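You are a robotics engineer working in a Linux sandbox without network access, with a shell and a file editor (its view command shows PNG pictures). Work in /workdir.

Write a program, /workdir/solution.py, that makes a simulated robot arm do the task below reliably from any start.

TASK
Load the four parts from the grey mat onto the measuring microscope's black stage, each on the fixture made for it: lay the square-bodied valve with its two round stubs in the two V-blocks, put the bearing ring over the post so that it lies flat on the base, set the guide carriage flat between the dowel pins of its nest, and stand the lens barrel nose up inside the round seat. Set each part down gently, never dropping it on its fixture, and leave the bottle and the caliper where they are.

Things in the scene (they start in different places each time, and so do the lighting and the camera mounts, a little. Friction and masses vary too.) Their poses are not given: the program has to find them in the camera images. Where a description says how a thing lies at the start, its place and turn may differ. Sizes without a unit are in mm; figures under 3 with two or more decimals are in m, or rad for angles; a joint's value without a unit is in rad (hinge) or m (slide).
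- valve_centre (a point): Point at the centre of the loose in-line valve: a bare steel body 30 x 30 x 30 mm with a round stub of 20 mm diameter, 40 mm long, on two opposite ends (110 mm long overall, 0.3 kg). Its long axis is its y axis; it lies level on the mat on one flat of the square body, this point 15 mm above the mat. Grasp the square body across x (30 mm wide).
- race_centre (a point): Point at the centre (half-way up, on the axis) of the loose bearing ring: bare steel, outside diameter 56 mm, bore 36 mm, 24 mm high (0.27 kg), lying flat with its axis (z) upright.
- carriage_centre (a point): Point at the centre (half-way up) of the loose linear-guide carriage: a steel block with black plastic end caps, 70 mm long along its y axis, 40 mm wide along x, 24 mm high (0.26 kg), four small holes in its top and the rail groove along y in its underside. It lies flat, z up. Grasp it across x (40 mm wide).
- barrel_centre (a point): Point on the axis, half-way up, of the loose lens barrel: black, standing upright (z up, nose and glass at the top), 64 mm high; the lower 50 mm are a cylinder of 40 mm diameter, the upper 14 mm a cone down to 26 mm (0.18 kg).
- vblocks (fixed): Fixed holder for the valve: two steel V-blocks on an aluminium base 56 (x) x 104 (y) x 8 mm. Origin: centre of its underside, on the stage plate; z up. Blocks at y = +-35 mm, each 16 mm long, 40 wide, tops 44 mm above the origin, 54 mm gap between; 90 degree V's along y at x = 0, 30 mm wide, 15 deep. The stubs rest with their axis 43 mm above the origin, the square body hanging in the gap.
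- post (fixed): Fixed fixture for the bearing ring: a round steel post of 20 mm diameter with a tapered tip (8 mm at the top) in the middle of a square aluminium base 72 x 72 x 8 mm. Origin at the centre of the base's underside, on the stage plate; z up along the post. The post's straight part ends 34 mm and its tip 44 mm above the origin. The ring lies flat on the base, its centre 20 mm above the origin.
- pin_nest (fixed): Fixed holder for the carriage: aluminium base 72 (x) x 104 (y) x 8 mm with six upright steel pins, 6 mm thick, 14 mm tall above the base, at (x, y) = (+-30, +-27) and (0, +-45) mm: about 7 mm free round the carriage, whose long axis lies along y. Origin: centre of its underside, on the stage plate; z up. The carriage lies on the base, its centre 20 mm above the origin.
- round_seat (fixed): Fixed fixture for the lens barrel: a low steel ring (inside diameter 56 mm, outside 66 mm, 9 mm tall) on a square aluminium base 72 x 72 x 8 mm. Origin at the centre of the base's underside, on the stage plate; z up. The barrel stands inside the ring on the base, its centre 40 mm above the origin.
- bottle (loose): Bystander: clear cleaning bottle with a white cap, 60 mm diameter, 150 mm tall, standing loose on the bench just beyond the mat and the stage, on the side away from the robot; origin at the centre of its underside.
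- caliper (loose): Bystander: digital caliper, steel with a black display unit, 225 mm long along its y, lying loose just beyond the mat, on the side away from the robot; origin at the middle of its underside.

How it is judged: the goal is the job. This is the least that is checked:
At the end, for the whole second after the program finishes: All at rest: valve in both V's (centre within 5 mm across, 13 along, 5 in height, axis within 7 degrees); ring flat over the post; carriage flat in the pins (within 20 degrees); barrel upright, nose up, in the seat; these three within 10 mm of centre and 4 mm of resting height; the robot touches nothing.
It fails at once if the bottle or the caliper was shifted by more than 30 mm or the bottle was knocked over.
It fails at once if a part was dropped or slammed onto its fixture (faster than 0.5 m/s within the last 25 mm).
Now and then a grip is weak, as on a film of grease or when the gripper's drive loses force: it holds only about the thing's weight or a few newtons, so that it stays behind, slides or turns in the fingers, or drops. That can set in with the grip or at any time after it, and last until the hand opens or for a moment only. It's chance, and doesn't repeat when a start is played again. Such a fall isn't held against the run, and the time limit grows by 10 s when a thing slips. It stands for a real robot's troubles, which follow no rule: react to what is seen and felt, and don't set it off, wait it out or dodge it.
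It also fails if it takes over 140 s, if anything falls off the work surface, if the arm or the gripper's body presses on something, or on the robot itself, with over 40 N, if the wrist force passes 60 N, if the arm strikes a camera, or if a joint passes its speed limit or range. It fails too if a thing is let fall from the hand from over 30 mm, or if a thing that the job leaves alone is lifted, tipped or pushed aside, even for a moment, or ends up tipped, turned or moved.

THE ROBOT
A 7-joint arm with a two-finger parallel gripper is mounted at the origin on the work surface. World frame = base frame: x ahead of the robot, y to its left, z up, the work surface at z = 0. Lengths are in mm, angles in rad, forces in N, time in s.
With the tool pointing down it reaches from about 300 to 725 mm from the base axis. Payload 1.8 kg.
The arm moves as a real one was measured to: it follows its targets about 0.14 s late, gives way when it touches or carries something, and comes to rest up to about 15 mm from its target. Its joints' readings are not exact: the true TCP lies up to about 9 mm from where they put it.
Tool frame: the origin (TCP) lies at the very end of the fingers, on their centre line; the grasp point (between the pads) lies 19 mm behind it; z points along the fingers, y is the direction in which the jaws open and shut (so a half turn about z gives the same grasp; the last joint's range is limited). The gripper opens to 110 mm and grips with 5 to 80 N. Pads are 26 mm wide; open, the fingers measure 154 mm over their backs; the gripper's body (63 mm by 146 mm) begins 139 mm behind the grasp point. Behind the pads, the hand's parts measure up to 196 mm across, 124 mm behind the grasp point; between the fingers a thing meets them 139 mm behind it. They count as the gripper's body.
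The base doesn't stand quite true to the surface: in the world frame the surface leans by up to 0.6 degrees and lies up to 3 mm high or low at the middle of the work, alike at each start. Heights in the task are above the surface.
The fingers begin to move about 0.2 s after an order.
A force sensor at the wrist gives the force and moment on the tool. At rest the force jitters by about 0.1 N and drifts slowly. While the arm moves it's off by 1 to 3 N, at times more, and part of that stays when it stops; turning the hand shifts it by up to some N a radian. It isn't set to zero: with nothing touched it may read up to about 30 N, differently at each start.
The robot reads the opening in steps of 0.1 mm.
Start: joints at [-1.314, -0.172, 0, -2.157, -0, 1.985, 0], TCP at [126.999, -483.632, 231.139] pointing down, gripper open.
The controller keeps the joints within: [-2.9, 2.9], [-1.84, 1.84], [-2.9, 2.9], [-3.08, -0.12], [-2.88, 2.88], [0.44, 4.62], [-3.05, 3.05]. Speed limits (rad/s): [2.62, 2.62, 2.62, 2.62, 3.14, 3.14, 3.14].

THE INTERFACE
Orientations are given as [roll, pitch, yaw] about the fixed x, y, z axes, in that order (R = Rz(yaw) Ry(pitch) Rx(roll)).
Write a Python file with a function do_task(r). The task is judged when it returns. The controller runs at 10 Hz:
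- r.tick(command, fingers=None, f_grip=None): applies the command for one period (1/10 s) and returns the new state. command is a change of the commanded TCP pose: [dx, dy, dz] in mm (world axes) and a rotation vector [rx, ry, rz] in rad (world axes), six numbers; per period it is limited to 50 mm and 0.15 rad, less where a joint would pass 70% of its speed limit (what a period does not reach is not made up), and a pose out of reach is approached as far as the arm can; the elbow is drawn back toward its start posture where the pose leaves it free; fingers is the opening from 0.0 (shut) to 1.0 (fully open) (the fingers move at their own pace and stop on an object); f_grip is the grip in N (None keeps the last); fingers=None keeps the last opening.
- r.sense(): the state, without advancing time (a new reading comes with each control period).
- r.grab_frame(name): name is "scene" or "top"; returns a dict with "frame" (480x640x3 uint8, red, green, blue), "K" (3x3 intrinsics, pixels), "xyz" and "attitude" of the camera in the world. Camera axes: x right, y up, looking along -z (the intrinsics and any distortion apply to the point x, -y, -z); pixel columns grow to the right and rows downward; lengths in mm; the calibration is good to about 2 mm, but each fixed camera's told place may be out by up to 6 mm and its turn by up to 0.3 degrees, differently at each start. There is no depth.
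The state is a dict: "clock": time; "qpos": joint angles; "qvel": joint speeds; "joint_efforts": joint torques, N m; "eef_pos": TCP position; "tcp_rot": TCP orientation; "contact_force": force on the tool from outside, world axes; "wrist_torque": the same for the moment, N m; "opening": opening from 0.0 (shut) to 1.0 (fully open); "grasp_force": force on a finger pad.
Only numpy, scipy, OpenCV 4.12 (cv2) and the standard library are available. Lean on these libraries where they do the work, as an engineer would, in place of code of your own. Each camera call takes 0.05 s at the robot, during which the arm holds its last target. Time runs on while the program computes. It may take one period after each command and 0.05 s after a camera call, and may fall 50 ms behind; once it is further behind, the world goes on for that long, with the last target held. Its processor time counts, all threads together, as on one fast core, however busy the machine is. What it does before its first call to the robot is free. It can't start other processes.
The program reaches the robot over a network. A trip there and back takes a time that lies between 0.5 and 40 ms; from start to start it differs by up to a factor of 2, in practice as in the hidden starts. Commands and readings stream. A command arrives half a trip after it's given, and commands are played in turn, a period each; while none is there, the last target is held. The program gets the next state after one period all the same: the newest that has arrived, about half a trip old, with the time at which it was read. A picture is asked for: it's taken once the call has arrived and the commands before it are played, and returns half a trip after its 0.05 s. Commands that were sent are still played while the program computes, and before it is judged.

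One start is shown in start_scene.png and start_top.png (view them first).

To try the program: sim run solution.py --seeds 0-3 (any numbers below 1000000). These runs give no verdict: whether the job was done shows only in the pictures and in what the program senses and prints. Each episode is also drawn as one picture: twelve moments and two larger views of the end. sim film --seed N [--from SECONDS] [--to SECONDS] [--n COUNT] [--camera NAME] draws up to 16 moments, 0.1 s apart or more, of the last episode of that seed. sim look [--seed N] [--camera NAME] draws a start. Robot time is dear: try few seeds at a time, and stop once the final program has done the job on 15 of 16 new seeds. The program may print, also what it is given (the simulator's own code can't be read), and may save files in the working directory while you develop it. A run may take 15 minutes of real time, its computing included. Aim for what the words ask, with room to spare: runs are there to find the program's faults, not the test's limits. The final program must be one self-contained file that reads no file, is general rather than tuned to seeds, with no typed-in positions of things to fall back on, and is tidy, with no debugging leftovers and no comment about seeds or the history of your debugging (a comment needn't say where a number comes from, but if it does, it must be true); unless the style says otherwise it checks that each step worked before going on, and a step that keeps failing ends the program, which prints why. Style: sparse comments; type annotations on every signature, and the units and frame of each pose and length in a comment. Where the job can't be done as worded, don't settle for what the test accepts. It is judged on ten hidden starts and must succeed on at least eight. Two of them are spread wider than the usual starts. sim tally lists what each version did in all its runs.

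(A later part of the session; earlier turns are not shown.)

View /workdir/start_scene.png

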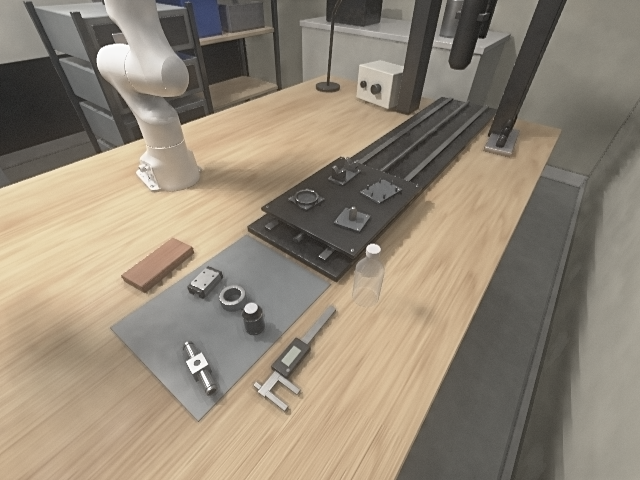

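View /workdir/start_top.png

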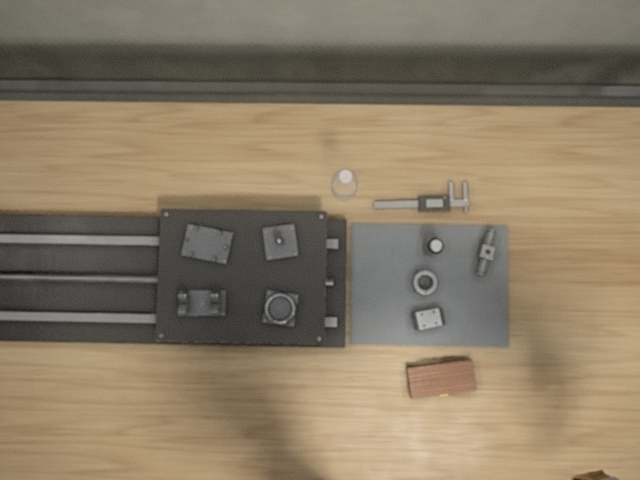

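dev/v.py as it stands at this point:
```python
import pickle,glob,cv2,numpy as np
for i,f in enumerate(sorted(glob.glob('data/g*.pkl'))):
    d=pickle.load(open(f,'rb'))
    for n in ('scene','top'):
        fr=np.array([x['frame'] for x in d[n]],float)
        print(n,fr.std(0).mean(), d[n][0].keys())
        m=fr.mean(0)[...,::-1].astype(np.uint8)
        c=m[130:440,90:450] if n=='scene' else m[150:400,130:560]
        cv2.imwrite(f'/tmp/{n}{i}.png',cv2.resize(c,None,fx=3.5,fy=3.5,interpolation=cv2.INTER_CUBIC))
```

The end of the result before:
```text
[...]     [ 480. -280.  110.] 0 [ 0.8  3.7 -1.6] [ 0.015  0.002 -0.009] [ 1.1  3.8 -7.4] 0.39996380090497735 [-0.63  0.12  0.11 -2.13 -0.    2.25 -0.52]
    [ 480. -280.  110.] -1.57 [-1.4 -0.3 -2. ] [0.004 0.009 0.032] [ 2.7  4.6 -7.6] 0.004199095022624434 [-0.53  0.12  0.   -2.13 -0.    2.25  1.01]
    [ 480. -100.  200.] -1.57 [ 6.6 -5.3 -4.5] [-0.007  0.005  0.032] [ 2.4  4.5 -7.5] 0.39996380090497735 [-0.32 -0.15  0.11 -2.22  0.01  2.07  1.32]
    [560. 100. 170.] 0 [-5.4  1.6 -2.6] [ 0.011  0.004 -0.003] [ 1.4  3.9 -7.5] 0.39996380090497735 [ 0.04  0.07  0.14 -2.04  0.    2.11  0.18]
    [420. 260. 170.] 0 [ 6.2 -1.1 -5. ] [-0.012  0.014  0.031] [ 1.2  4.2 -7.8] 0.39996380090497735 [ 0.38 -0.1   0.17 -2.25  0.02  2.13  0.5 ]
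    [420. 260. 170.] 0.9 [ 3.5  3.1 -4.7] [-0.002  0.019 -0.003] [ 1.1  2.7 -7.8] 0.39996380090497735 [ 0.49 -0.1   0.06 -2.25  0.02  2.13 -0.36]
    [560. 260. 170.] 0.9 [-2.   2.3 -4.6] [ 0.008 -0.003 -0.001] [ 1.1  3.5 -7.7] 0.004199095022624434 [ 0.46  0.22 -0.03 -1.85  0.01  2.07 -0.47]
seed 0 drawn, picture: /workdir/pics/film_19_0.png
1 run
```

```bash
cd /workdir; cat > dev/v.py <<'E'
import pickle,glob,cv2,numpy as np
log,shots=pickle.load(open('exp1.pkl','rb'))
for j,n in ((1,'scene'),(2,'top')):
    ims=[s[j]['frame'][...,::-1] for s in shots]
    cv2.imwrite(f'/tmp/{n}.png',np.vstack([np.hstack(ims[i:i+2]) for i in range(0,8,2)]))
ims=[];im2=[]
for f in sorted(glob.glob('data/g*.pkl'))[2:]:
    d=pickle.load(open(f,'rb'))
    ims.append(d['top'][0]['frame'][150:410,120:570,::-1]); im2.append(d['scene'][0]['frame'][120:440,80:480,::-1])
cv2.imwrite('/tmp/tops.png',np.vstack([np.hstack(ims[i:i+4]) for i in range(0,16,4)]))
cv2.imwrite('/tmp/scenes.png',np.vstack([np.hstack(im2[i:i+4]) for i in range(0,16,4)]))
E
python3 dev/v.py
```

View /tmp/scene.png

View /tmp/top.png

View /tmp/tops.png

View /tmp/scenes.png

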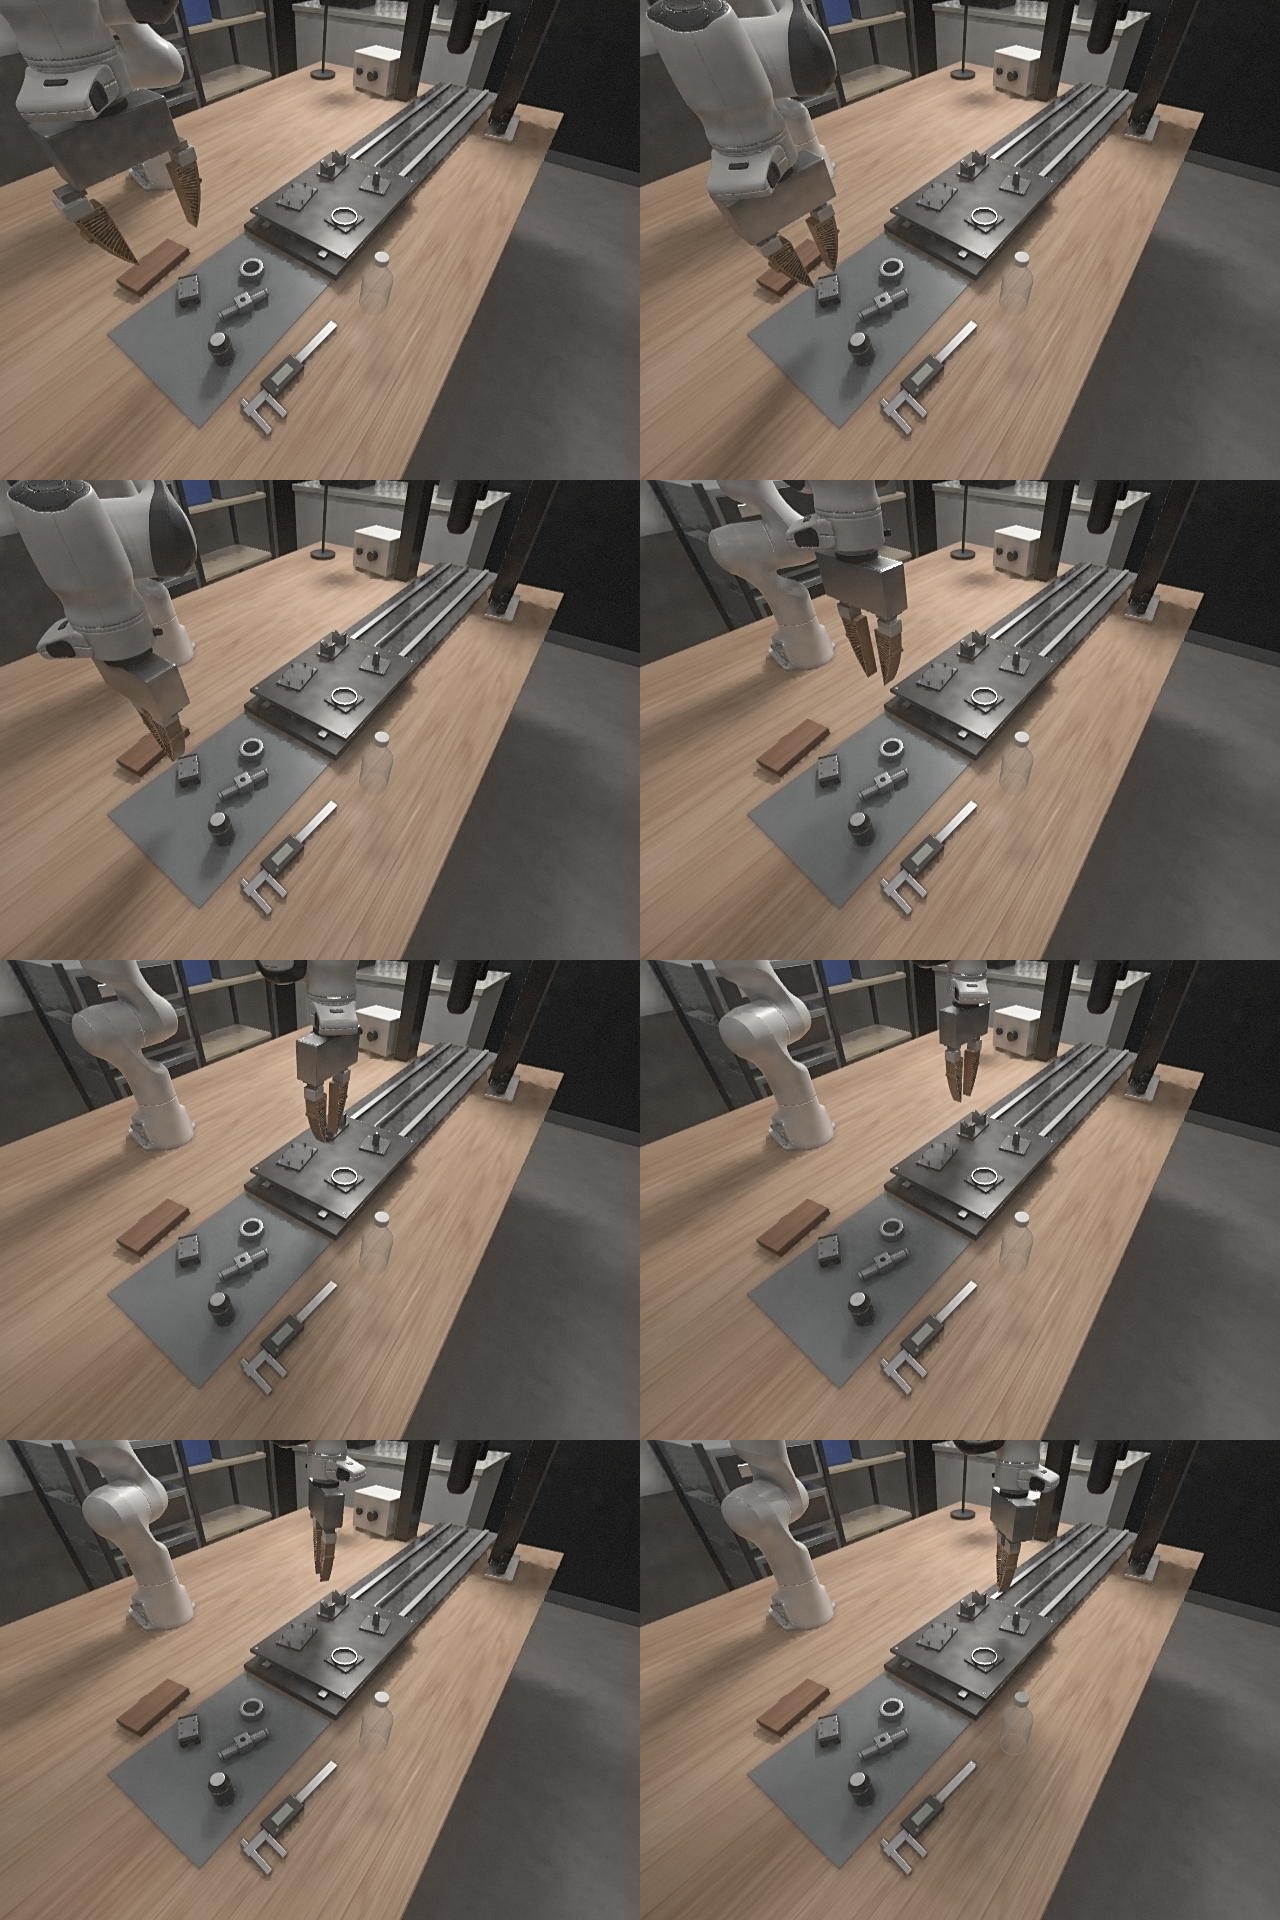

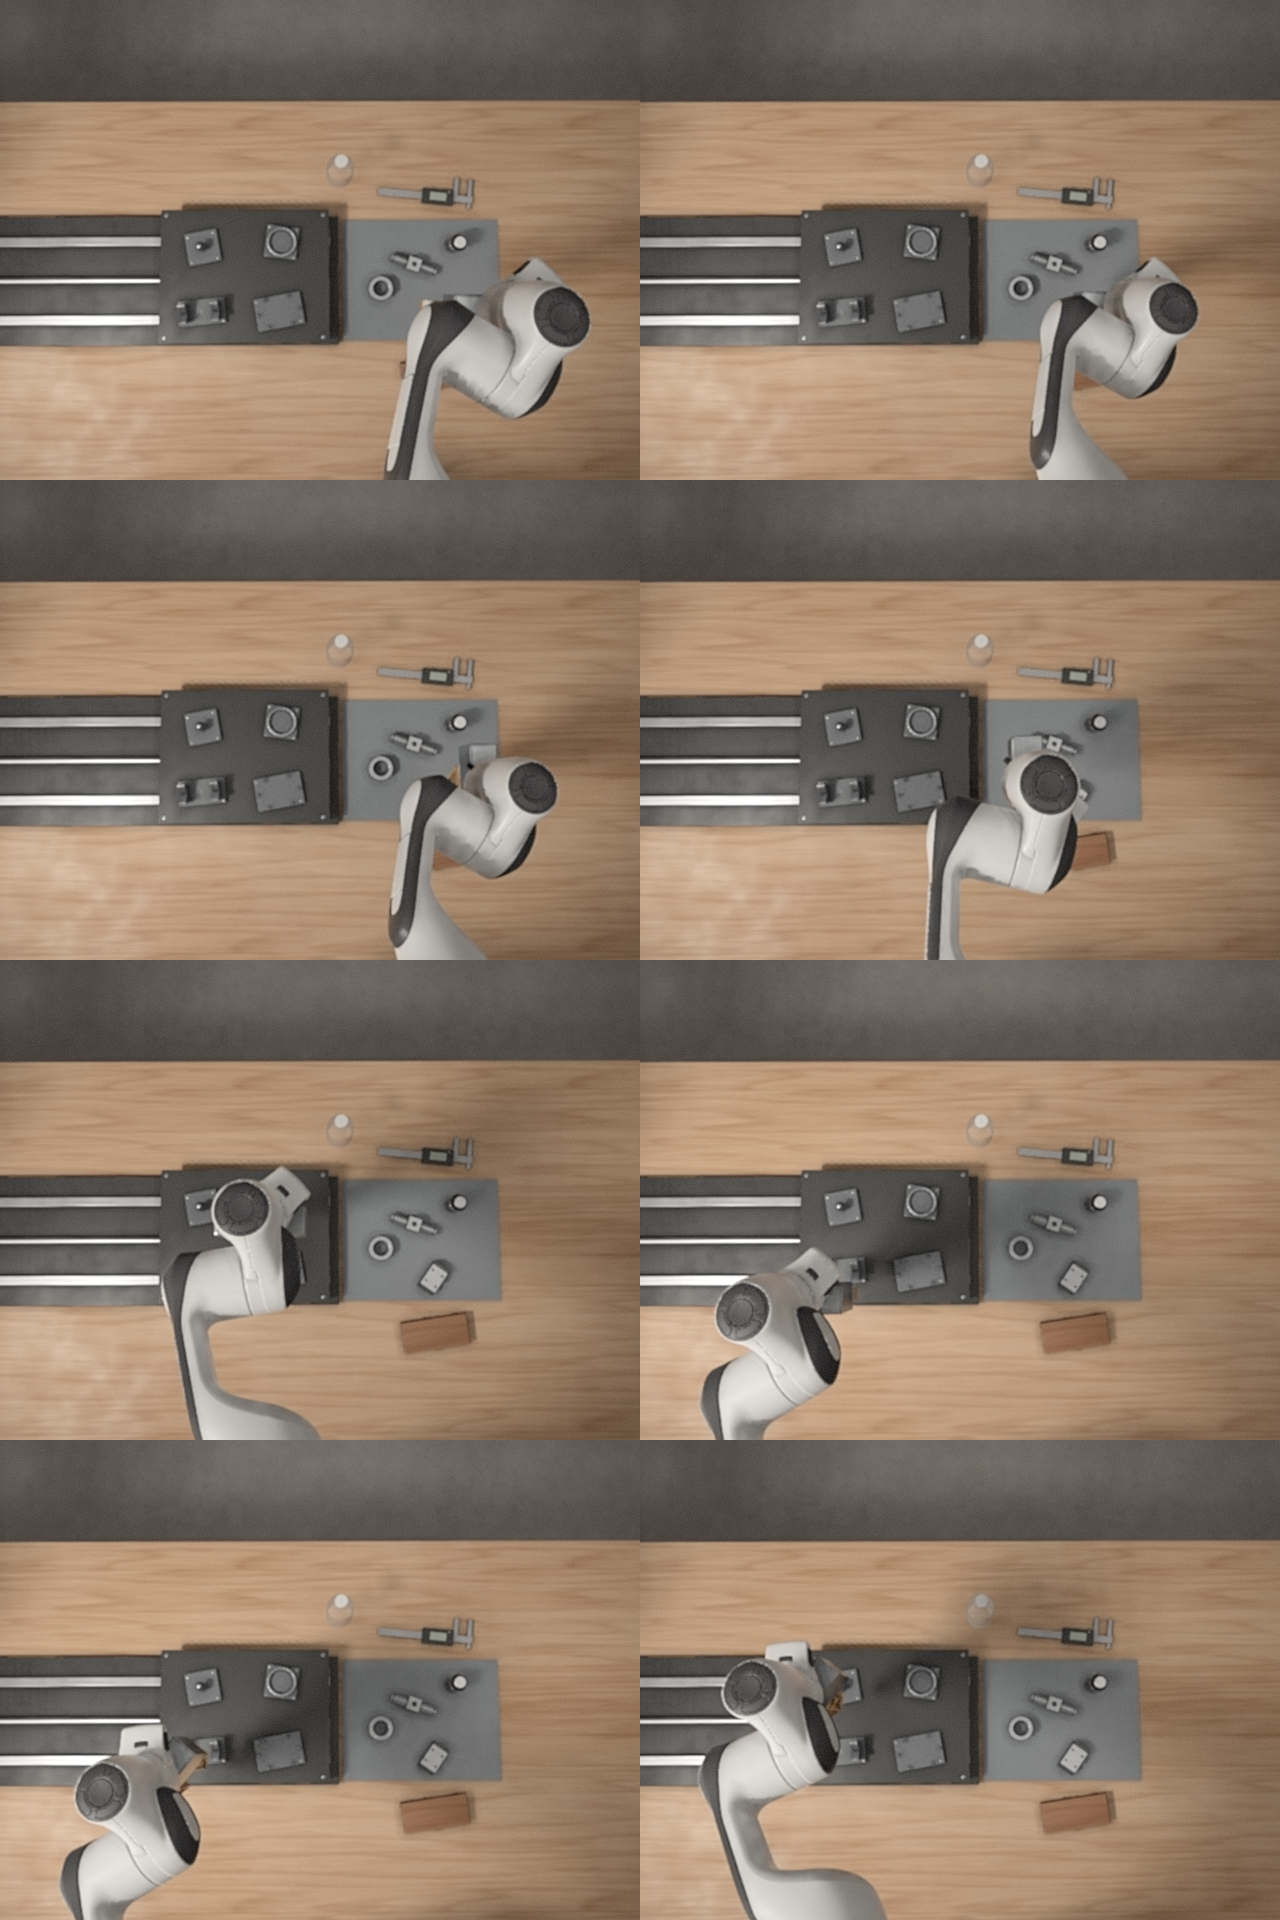

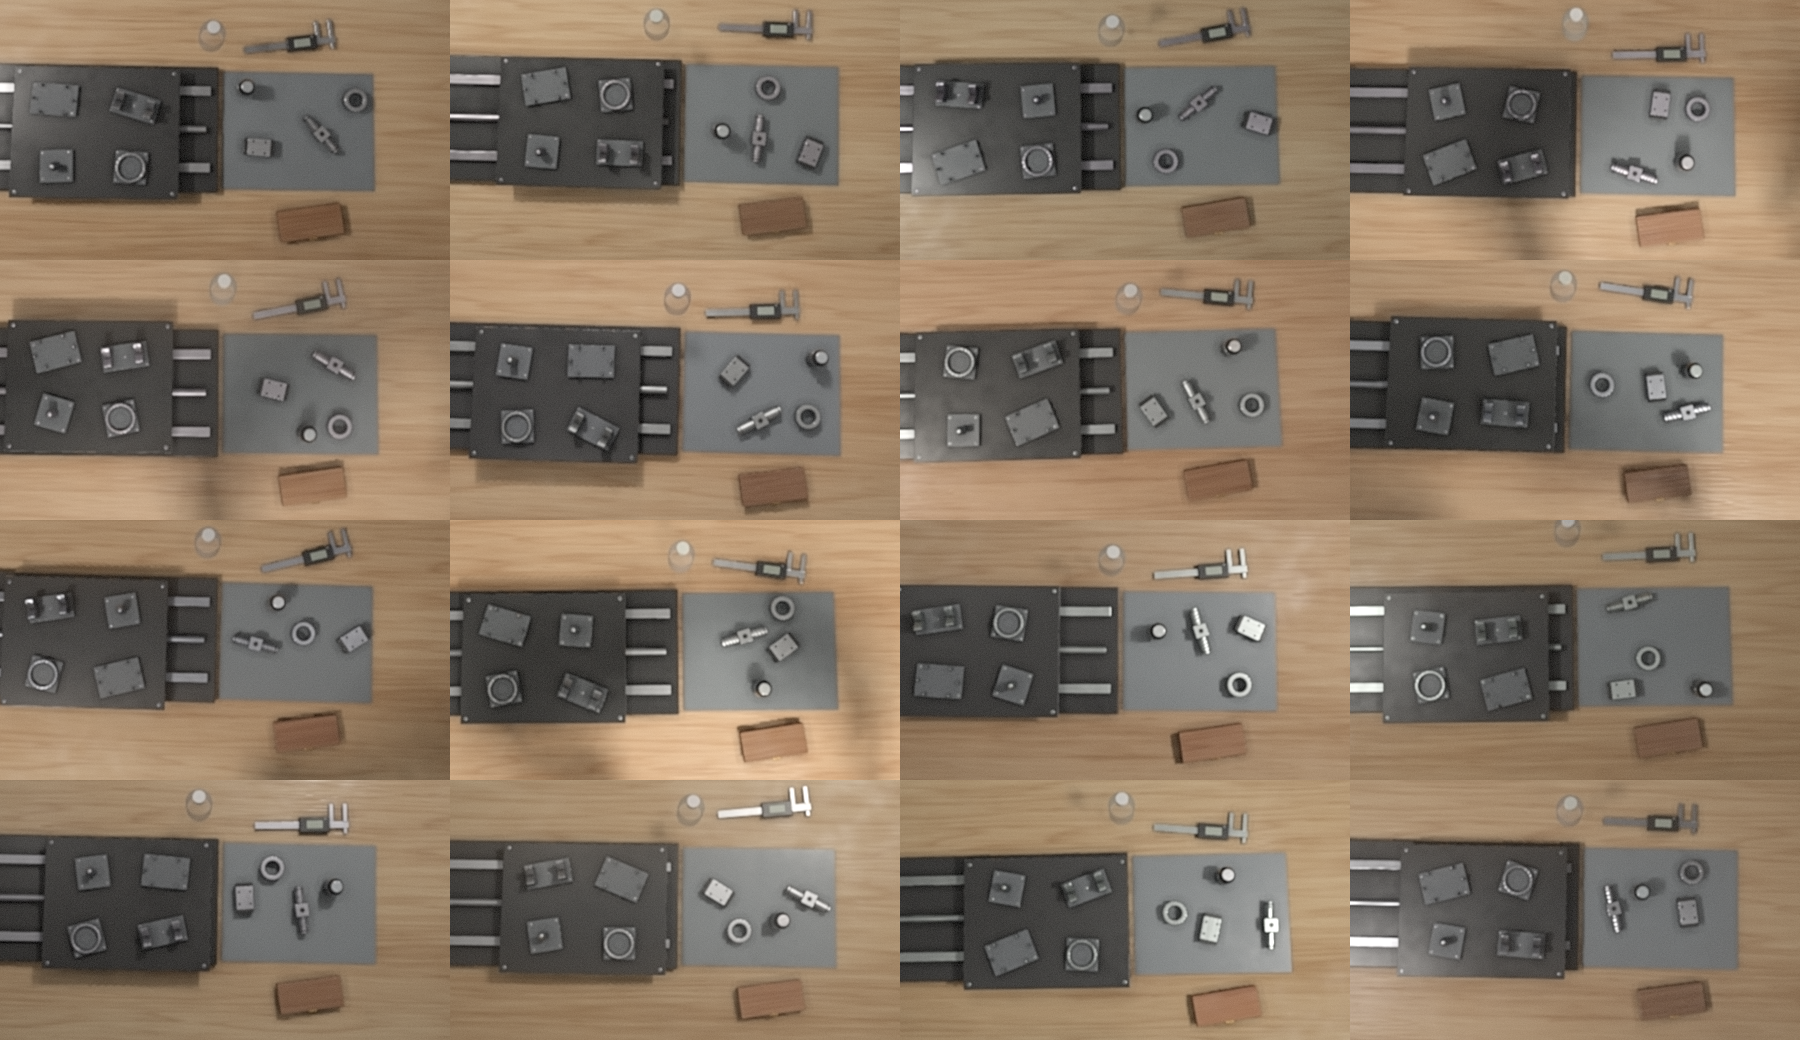

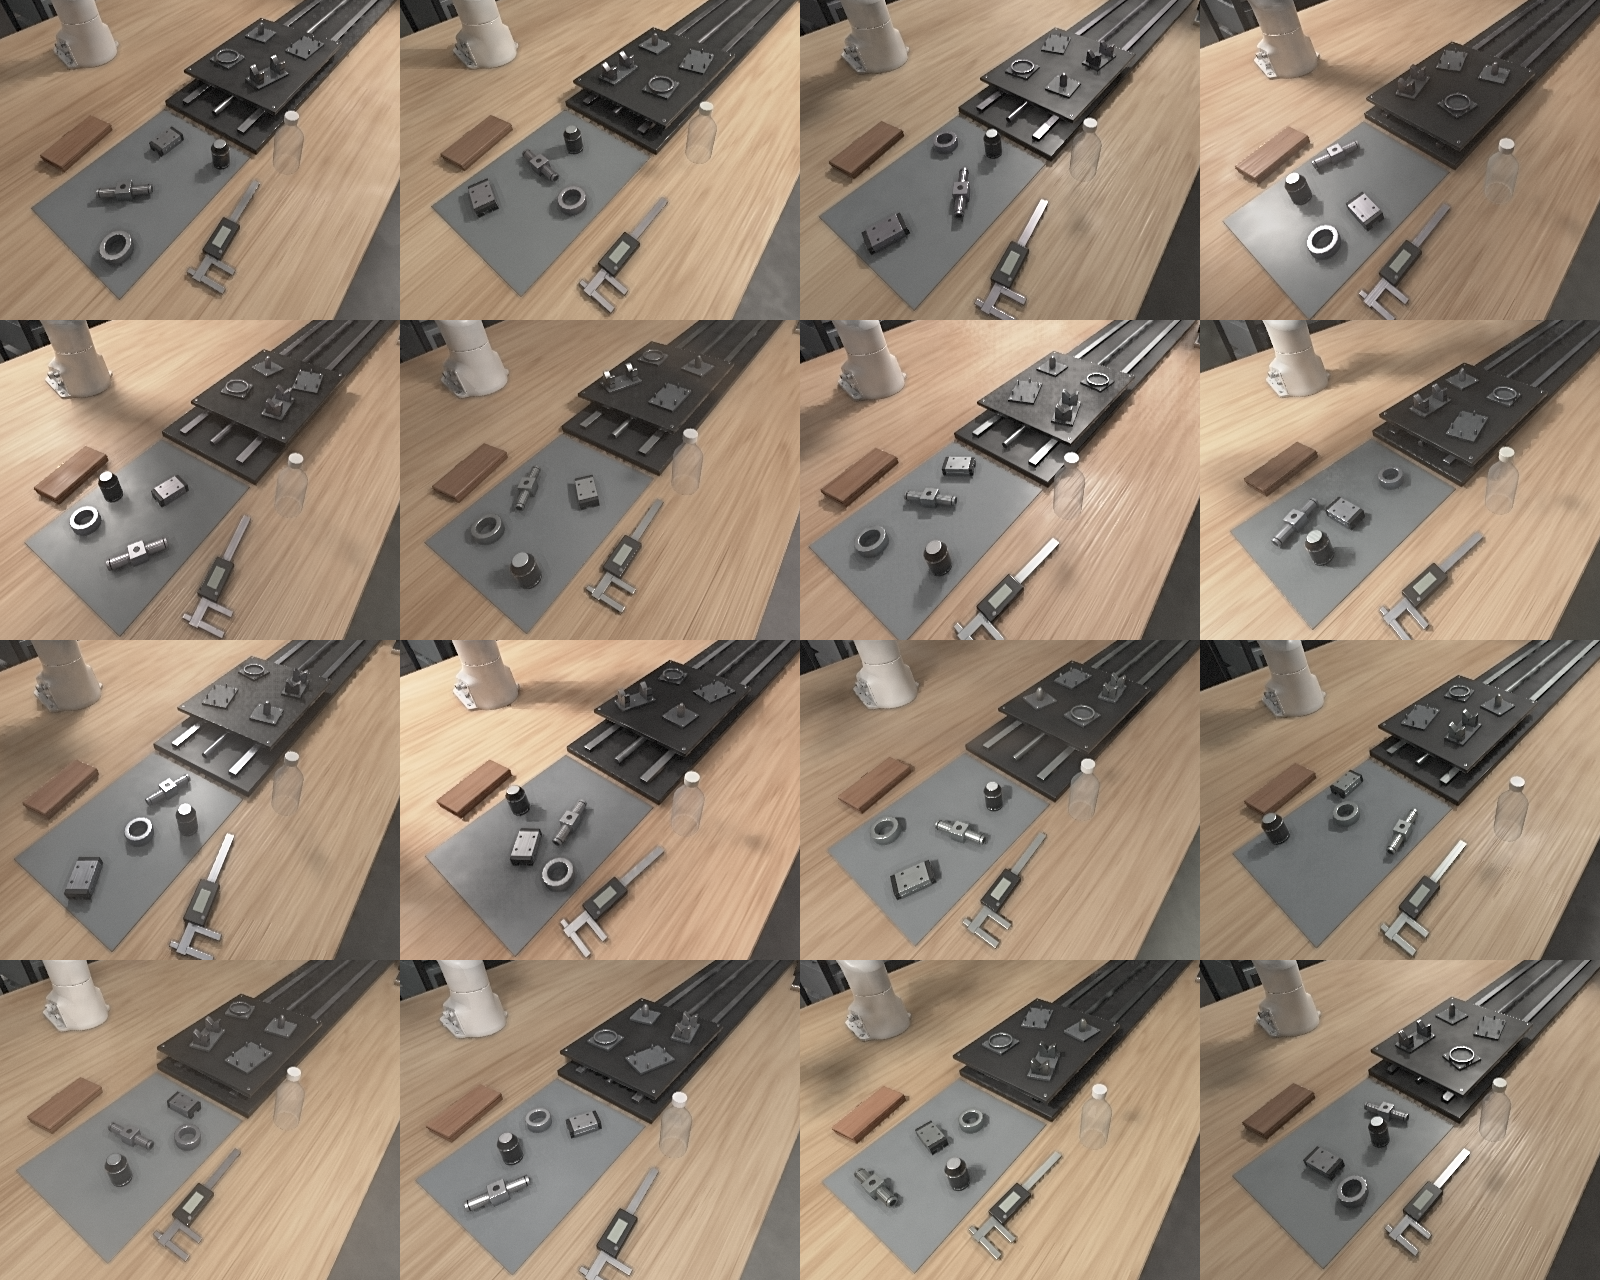

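```bash
cd /workdir; cat > dev/v.py <<'E'
import pickle,glob,cv2,numpy as np
from scipy.spatial.transform import Rotation as Ro
log,shots=pickle.load(open('exp1.pkl','rb'))
ims=[]
for s,f,_ in shots:
    R=Ro.from_euler('xyz',f['attitude']).as_matrix()
    def pr(p):
        c=(p-f['xyz'])@R*[1,-1,-1]; u=f['K']@c; return u[:2]/u[2]
    u=pr(s['eef_pos']); m=pr(s['eef_pos']+[0,0,60])
    k=3.5;M=np.array([[k,0,225-k*m[0]],[0,k,225-k*m[1]]])
    im=cv2.warpAffine(f['frame'][...,::-1].copy(),M,(450,450),flags=cv2.INTER_CUBIC)
    cv2.circle(im,tuple((M@[*u,1]).astype(int)),3,(0,255,0),-1); ims.append(im)
cv2.imwrite('/tmp/f.png',np.vstack([np.hstack(ims[:4]),np.hstack(ims[4:])]))
np.set_printoptions(suppress=True,linewidth=200)
for P,y,s in log[20:100]:
    print(round(s['clock'],2),P.round(1),(s['eef_pos']-P).round(1),s['contact_force'].round(2),s['wrist_torque'].round(3),round(s['opening']*110,1),round(s['grasp_force'],1))
E
python3 dev/v.py; python3 -c "import matplotlib"
```

View /tmp/f.png

```text
2.09 [ 455.8 -294.   202.1] [-27.7  -4.7   0.9] [ 1.6   4.52 -7.83] [ 0.14  -0.01   0.014] 110.0 0.0
2.19 [ 466.  -288.1  201.2] [-23.5  -2.2   0.4] [ 0.66  4.46 -8.02] [ 0.13  -0.014  0.005] 110.0 0.0
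2.29 [ 473.6 -283.7  200.6] [-18.8   0.5  -0.2] [ 2.29  5.02 -7.27] [ 0.126 -0.009  0.011] 110.0 0.0
2.39 [ 478.4 -281.   200.1] [-13.8   2.9  -0.9] [ 1.16  3.69 -8.37] [ 0.112 -0.012  0.006] 110.0 0.0
2.49 [ 480. -280.  200.] [-8.4  5.5 -1.7] [ 0.82  4.21 -8.22] [ 0.092 -0.01   0.006] 110.0 0.0
2.59 [ 480. -280.  200.] [-4.1  7.5 -2.4] [ 1.15  4.23 -7.75] [ 0.107 -0.016  0.006] 110.0 0.0
2.69 [ 480. -280.  200.] [-2.3  7.9 -2.7] [ 1.28  4.25 -7.88] [0.089 0.012 0.001] 110.0 0.0
2.79 [ 480. -280.  200.] [-2.2  7.2 -2.6] [ 1.28  4.29 -8.02] [ 0.067  0.039 -0.004] 110.0 0.0
2.89 [ 480. -280.  200.] [-2.5  6.3 -2.5] [ 1.07  3.5  -7.58] [ 0.057  0.051 -0.002] 110.0 0.0
2.99 [ 480. -280.  200.] [-2.7  5.9 -2.4] [ 1.05  3.86 -7.74] [ 0.058  0.056 -0.001] 110.0 0.0
3.09 [ 480. -280.  200.] [-2.7  5.8 -2.4] [ 1.25  4.34 -7.73] [0.06  0.053 0.006] 110.0 0.0
3.19 [ 480. -280.  200.] [-2.7  5.9 -2.4] [ 1.27  3.89 -7.84] [ 0.064  0.044 -0.007] 110.0 0.0
3.29 [ 480. -280.  200.] [-2.6  6.1 -2.4] [ 1.09  4.12 -7.79] [0.073 0.048 0.001] 110.0 0.0
3.52 [ 480.  -280.   197.5] [-2.5  6.2  0.1] [ 1.07  4.08 -7.75] [ 0.069  0.041 -0.007] 110.0 0.0
3.62 [ 480.  -280.   190.6] [-2.7  6.2  6.5] [ 0.88  4.02 -7.7 ] [ 0.062  0.059 -0.002] 110.0 0.0
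3.72 [ 480.  -280.   180.6] [-2.4  6.1 14.3] [ 0.62  4.09 -7.18] [0.088 0.092 0.001] 90.2 0.0
3.82 [ 480.  -280.   168.3] [-0.6  5.1 21.1] [ 2.19  4.08 -6.73] [0.056 0.03  0.002] 54.3 0.0
3.92 [ 480. -280.  155.] [ 1.   4.2 24.4] [ 1.64  4.06 -7.95] [0.062 0.032 0.001] 45.3 0.0
4.02 [ 480.  -280.   141.7] [ 1.7  3.7 24.2] [ 0.74  4.96 -6.74] [0.058 0.04  0.005] 44.1 0.0
4.12 [ 480.  -280.   129.4] [ 1.7  3.6 21.5] [ 1.76  2.94 -7.49] [ 0.055  0.034 -0.002] 44.0 0.0
4.22 [ 480.  -280.   119.4] [ 1.5  3.8 17.3] [ 1.5   2.94 -7.08] [ 0.05   0.038 -0.002] 44.0 0.0
4.32 [ 480.  -280.   112.5] [ 1.2  4.  11.9] [ 1.29  4.08 -8.04] [0.055 0.039 0.001] 44.0 0.0
4.42 [ 480. -280.  110.] [0.9 4.3 5.3] [ 0.31  4.41 -8.19] [ 0.045  0.04  -0.001] 44.0 0.0
4.52 [ 480. -280.  110.] [ 0.7  4.5 -0. ] [ 1.18  4.04 -8.66] [0.042 0.04  0.004] 44.0 0.0
4.62 [ 480. -280.  110.] [ 0.7  4.4 -1.5] [ 1.05  3.79 -8.14] [ 0.043  0.021 -0.001] 44.0 0.0
4.72 [ 480. -280.  110.] [ 0.9  4.2 -1.5] [ 1.02  4.03 -7.33] [0.05  0.026 0.002] 44.0 0.0
4.82 [ 480. -280.  110.] [ 1.   4.1 -1.5] [ 1.13  4.07 -7.82] [ 0.042  0.026 -0.006] 44.0 0.0
4.92 [ 480. -280.  110.] [ 1.   4.  -1.5] [ 1.26  4.2  -7.48] [ 0.056  0.03  -0.003] 44.0 0.0
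5.02 [ 480. -280.  110.] [ 0.9  3.9 -1.6] [ 1.02  3.92 -7.63] [ 0.054  0.03  -0.001] 44.0 0.0
5.12 [ 480. -280.  110.] [ 0.9  3.8 -1.6] [ 0.92  4.02 -7.65] [ 0.055  0.028 -0.002] 44.0 0.0
5.22 [ 480. -280.  110.] [ 0.8  3.7 -1.6] [ 1.13  3.83 -7.44] [0.054 0.033 0.003] 44.0 0.0
5.45 [ 480. -280.  110.] [ 0.7  3.6 -1.7] [ 1.04  4.11 -7.49] [ 0.059  0.025 -0.006] 44.0 0.0
5.55 [ 480. -280.  110.] [ 0.5  3.1 -1.7] [ 1.2   4.21 -6.86] [0.07  0.022 0.006] 44.0 0.0
5.65 [ 480. -280.  110.] [ 0.   2.3 -1.7] [ 0.61  4.13 -7.11] [0.052 0.028 0.007] 24.2 0.0
5.75 [ 480. -280.  110.] [-0.3  1.8 -1.8] [ 1.4   3.46 -7.2 ] [ 0.061  0.031 -0.001] 3.1 0.0
5.85 [ 480. -280.  110.] [-0.4  1.7 -1.8] [ 1.55  3.77 -7.81] [ 0.073  0.018 -0.001] 0.5 0.0
5.95 [ 480. -280.  110.] [-0.3  1.8 -1.8] [ 2.7   4.29 -6.87] [0.095 0.012 0.005] 0.5 0.0
6.05 [ 480. -280.  110.] [-0.2  1.9 -1.9] [ 1.58  4.46 -7.23] [0.107 0.01  0.008] 0.5 0.0
6.15 [ 480. -280.  110.] [-0.3  1.8 -1.9] [ 1.14  4.79 -7.  ] [0.122 0.006 0.014] 0.5 0.0
6.25 [ 480. -280.  110.] [-0.4  1.7 -1.9] [ 0.73  4.11 -7.24] [0.136 0.002 0.027] 0.5 0.0
6.35 [ 480. -280.  110.] [-0.5  1.4 -2. ] [ 1.32  4.27 -6.75] [ 0.136 -0.015  0.032] 0.5 0.0
6.45 [ 480. -280.  110.] [-0.6  1.2 -2. ] [ 1.95  5.08 -8.  ] [ 0.151 -0.027  0.031] 0.5 0.0
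6.55 [ 480. -280.  110.] [-0.7  0.9 -2. ] [ 0.88  3.57 -8.05] [ 0.157 -0.037  0.029] 0.5 0.0
6.65 [ 480. -280.  110.] [-0.8  0.8 -2. ] [ 3.17  4.37 -7.89] [ 0.158 -0.048  0.042] 0.5 0.0
6.75 [ 480. -280.  110.] [-0.9  0.6 -2. ] [ 2.54  4.38 -7.44] [ 0.161 -0.048  0.034] 0.5 0.0
6.85 [ 480. -280.  110.] [-1.   0.4 -2. ] [ 3.4   4.49 -6.94] [ 0.174 -0.061  0.039] 0.5 0.0
6.95 [ 480. -280.  110.] [-1.1  0.2 -2. ] [ 2.39  4.72 -7.28] [ 0.167 -0.073  0.041] 0.5 0.0
7.05 [ 480. -280.  110.] [-1.2  0.  -2. ] [ 2.65  4.27 -7.51] [ 0.168 -0.064  0.041] 0.5 0.0
7.15 [ 480. -280.  110.] [-1.3 -0.2 -2. ] [ 2.59  4.84 -7.48] [ 0.174 -0.068  0.041] 0.5 0.0
7.25 [ 480. -280.  110.] [-1.4 -0.3 -2. ] [ 2.51  4.73 -7.86] [ 0.172 -0.064  0.049] 0.5 0.0
7.35 [ 480. -280.  110.] [-1.4 -0.3 -2. ] [ 2.84  4.92 -7.49] [ 0.167 -0.069  0.05 ] 0.5 0.0
7.45 [ 480. -280.  110.] [-1.4 -0.3 -2. ] [ 2.81  4.67 -7.57] [ 0.178 -0.066  0.041] 0.5 0.0
7.55 [ 480. -280.  110.] [-1.4 -0.3 -2. ] [ 2.65  4.7  -7.56] [ 0.176 -0.071  0.039] 0.5 0.0
7.65 [ 480. -280.  110.] [-1.4 -0.3 -2. ] [ 2.72  4.58 -7.62] [ 0.171 -0.073  0.036] 0.5 0.0
7.88 [ 480.  -277.7  111.1] [-1.4 -2.6 -3.1] [ 2.75  4.86 -7.93] [ 0.16  -0.065  0.046] 0.5 0.0
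7.97 [ 480.  -271.3  114.4] [-1.1 -8.6 -6.4] [ 2.14  4.18 -7.9 ] [ 0.126 -0.047  0.042] 0.5 0.0
8.07 [ 480.  -261.3  119.4] [  0.2 -16.4 -11.3] [ 2.37  4.7  -8.15] [ 0.101 -0.021  0.052] 20.2 0.0
8.18 [ 480.  -248.4  125.8] [  3.4 -24.2 -16.3] [ 1.81  4.25 -7.92] [ 0.049 -0.051  0.046] 41.0 0.0
8.28 [ 480.  -233.3  133.3] [  7.  -29.7 -20.1] [ 3.11  3.69 -8.41] [ 0.055 -0.082  0.047] 43.6 0.0
8.38 [ 480.  -216.6  141.7] [  9.3 -32.3 -22. ] [ 2.29  2.56 -8.2 ] [ 0.099 -0.077  0.047] 44.0 0.0
8.47 [ 480.  -199.   150.5] [ 10.7 -33.1 -22.1] [ 1.47  3.7  -7.25] [ 0.125 -0.087  0.05 ] 44.0 0.0
8.57 [ 480.  -181.   159.5] [ 11.2 -32.9 -21.2] [ 3.07  3.83 -9.22] [ 0.155 -0.079  0.045] 44.0 0.0
8.68 [ 480.  -163.4  168.3] [ 11.1 -32.1 -19.7] [ 3.07  3.51 -8.72] [ 0.18  -0.076  0.043] 44.0 0.0
8.78 [ 480.  -146.7  176.7] [ 10.5 -30.9 -18.1] [ 5.06  4.4  -7.71] [ 0.2   -0.073  0.043] 44.0 0.0
8.88 [ 480.  -131.6  184.2] [  9.8 -28.8 -16.4] [ 2.11  4.5  -8.95] [ 0.226 -0.063  0.042] 44.0 0.0
8.97 [ 480.  -118.7  190.6] [  9.3 -25.5 -14.5] [ 2.36  3.6  -6.36] [ 0.24  -0.066  0.044] 44.0 0.0
9.07 [ 480.  -108.7  195.6] [  8.8 -21.4 -12.3] [ 2.31  4.25 -6.87] [ 0.263 -0.064  0.049] 44.0 0.0
9.18 [ 480.  -102.3  198.9] [  8.5 -16.4  -9.6] [ 2.51  4.79 -7.54] [ 0.286 -0.059  0.049] 44.0 0.0
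9.28 [ 480. -100.  200.] [  8.2 -10.6  -6.5] [ 2.74  5.22 -6.92] [ 0.305 -0.062  0.05 ] 44.0 0.0
9.38 [ 480. -100.  200.] [ 7.9 -6.4 -4.1] [ 2.7   5.1  -7.31] [ 0.285 -0.06   0.042] 44.0 0.0
9.47 [ 480. -100.  200.] [ 7.7 -5.2 -3.5] [ 2.67  4.65 -7.45] [ 0.234 -0.064  0.042] 44.0 0.0
9.57 [ 480. -100.  200.] [ 7.2 -5.3 -4. ] [ 2.68  4.43 -7.91] [ 0.206 -0.045  0.045] 44.0 0.0
9.68 [ 480. -100.  200.] [ 6.7 -5.5 -4.4] [ 2.56  4.05 -7.5 ] [ 0.196 -0.049  0.044] 44.0 0.0
9.78 [ 480. -100.  200.] [ 6.5 -5.7 -4.6] [ 2.49  4.29 -7.62] [ 0.192 -0.058  0.045] 44.0 0.0
9.88 [ 480. -100.  200.] [ 6.5 -5.7 -4.6] [ 2.58  4.44 -7.74] [ 0.194 -0.062  0.042] 44.0 0.0
9.97 [ 480. -100.  200.] [ 6.5 -5.5 -4.5] [ 2.32  4.4  -7.67] [ 0.194 -0.056  0.042] 44.0 0.0
10.07 [ 480. -100.  200.] [ 6.6 -5.3 -4.5] [ 2.38  4.46 -7.52] [ 0.197 -0.062  0.05 ] 44.0 0.0
10.31 [480.6 -98.6 199.8] [ 6.1 -6.4 -4.2] [ 2.61  3.99 -7.83] [ 0.179 -0.057  0.047] 44.0 0.0
10.41 [482.2 -94.4 199.2] [ 4.6 -9.6 -3.6] [ 1.97  4.26 -7.44] [ 0.138 -0.045  0.043] 44.0 0.0
10.51 [484.9 -87.8 198.2] [  2.7 -12.9  -2.6] [ 2.65  3.34 -7.37] [ 0.138 -0.04   0.039] 44.0 0.0
Traceback (most recent call last):
  File "<string>", line 1, in <module>
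    import matplotlib
ModuleNotFoundError: No module named 'matplotlib'
```

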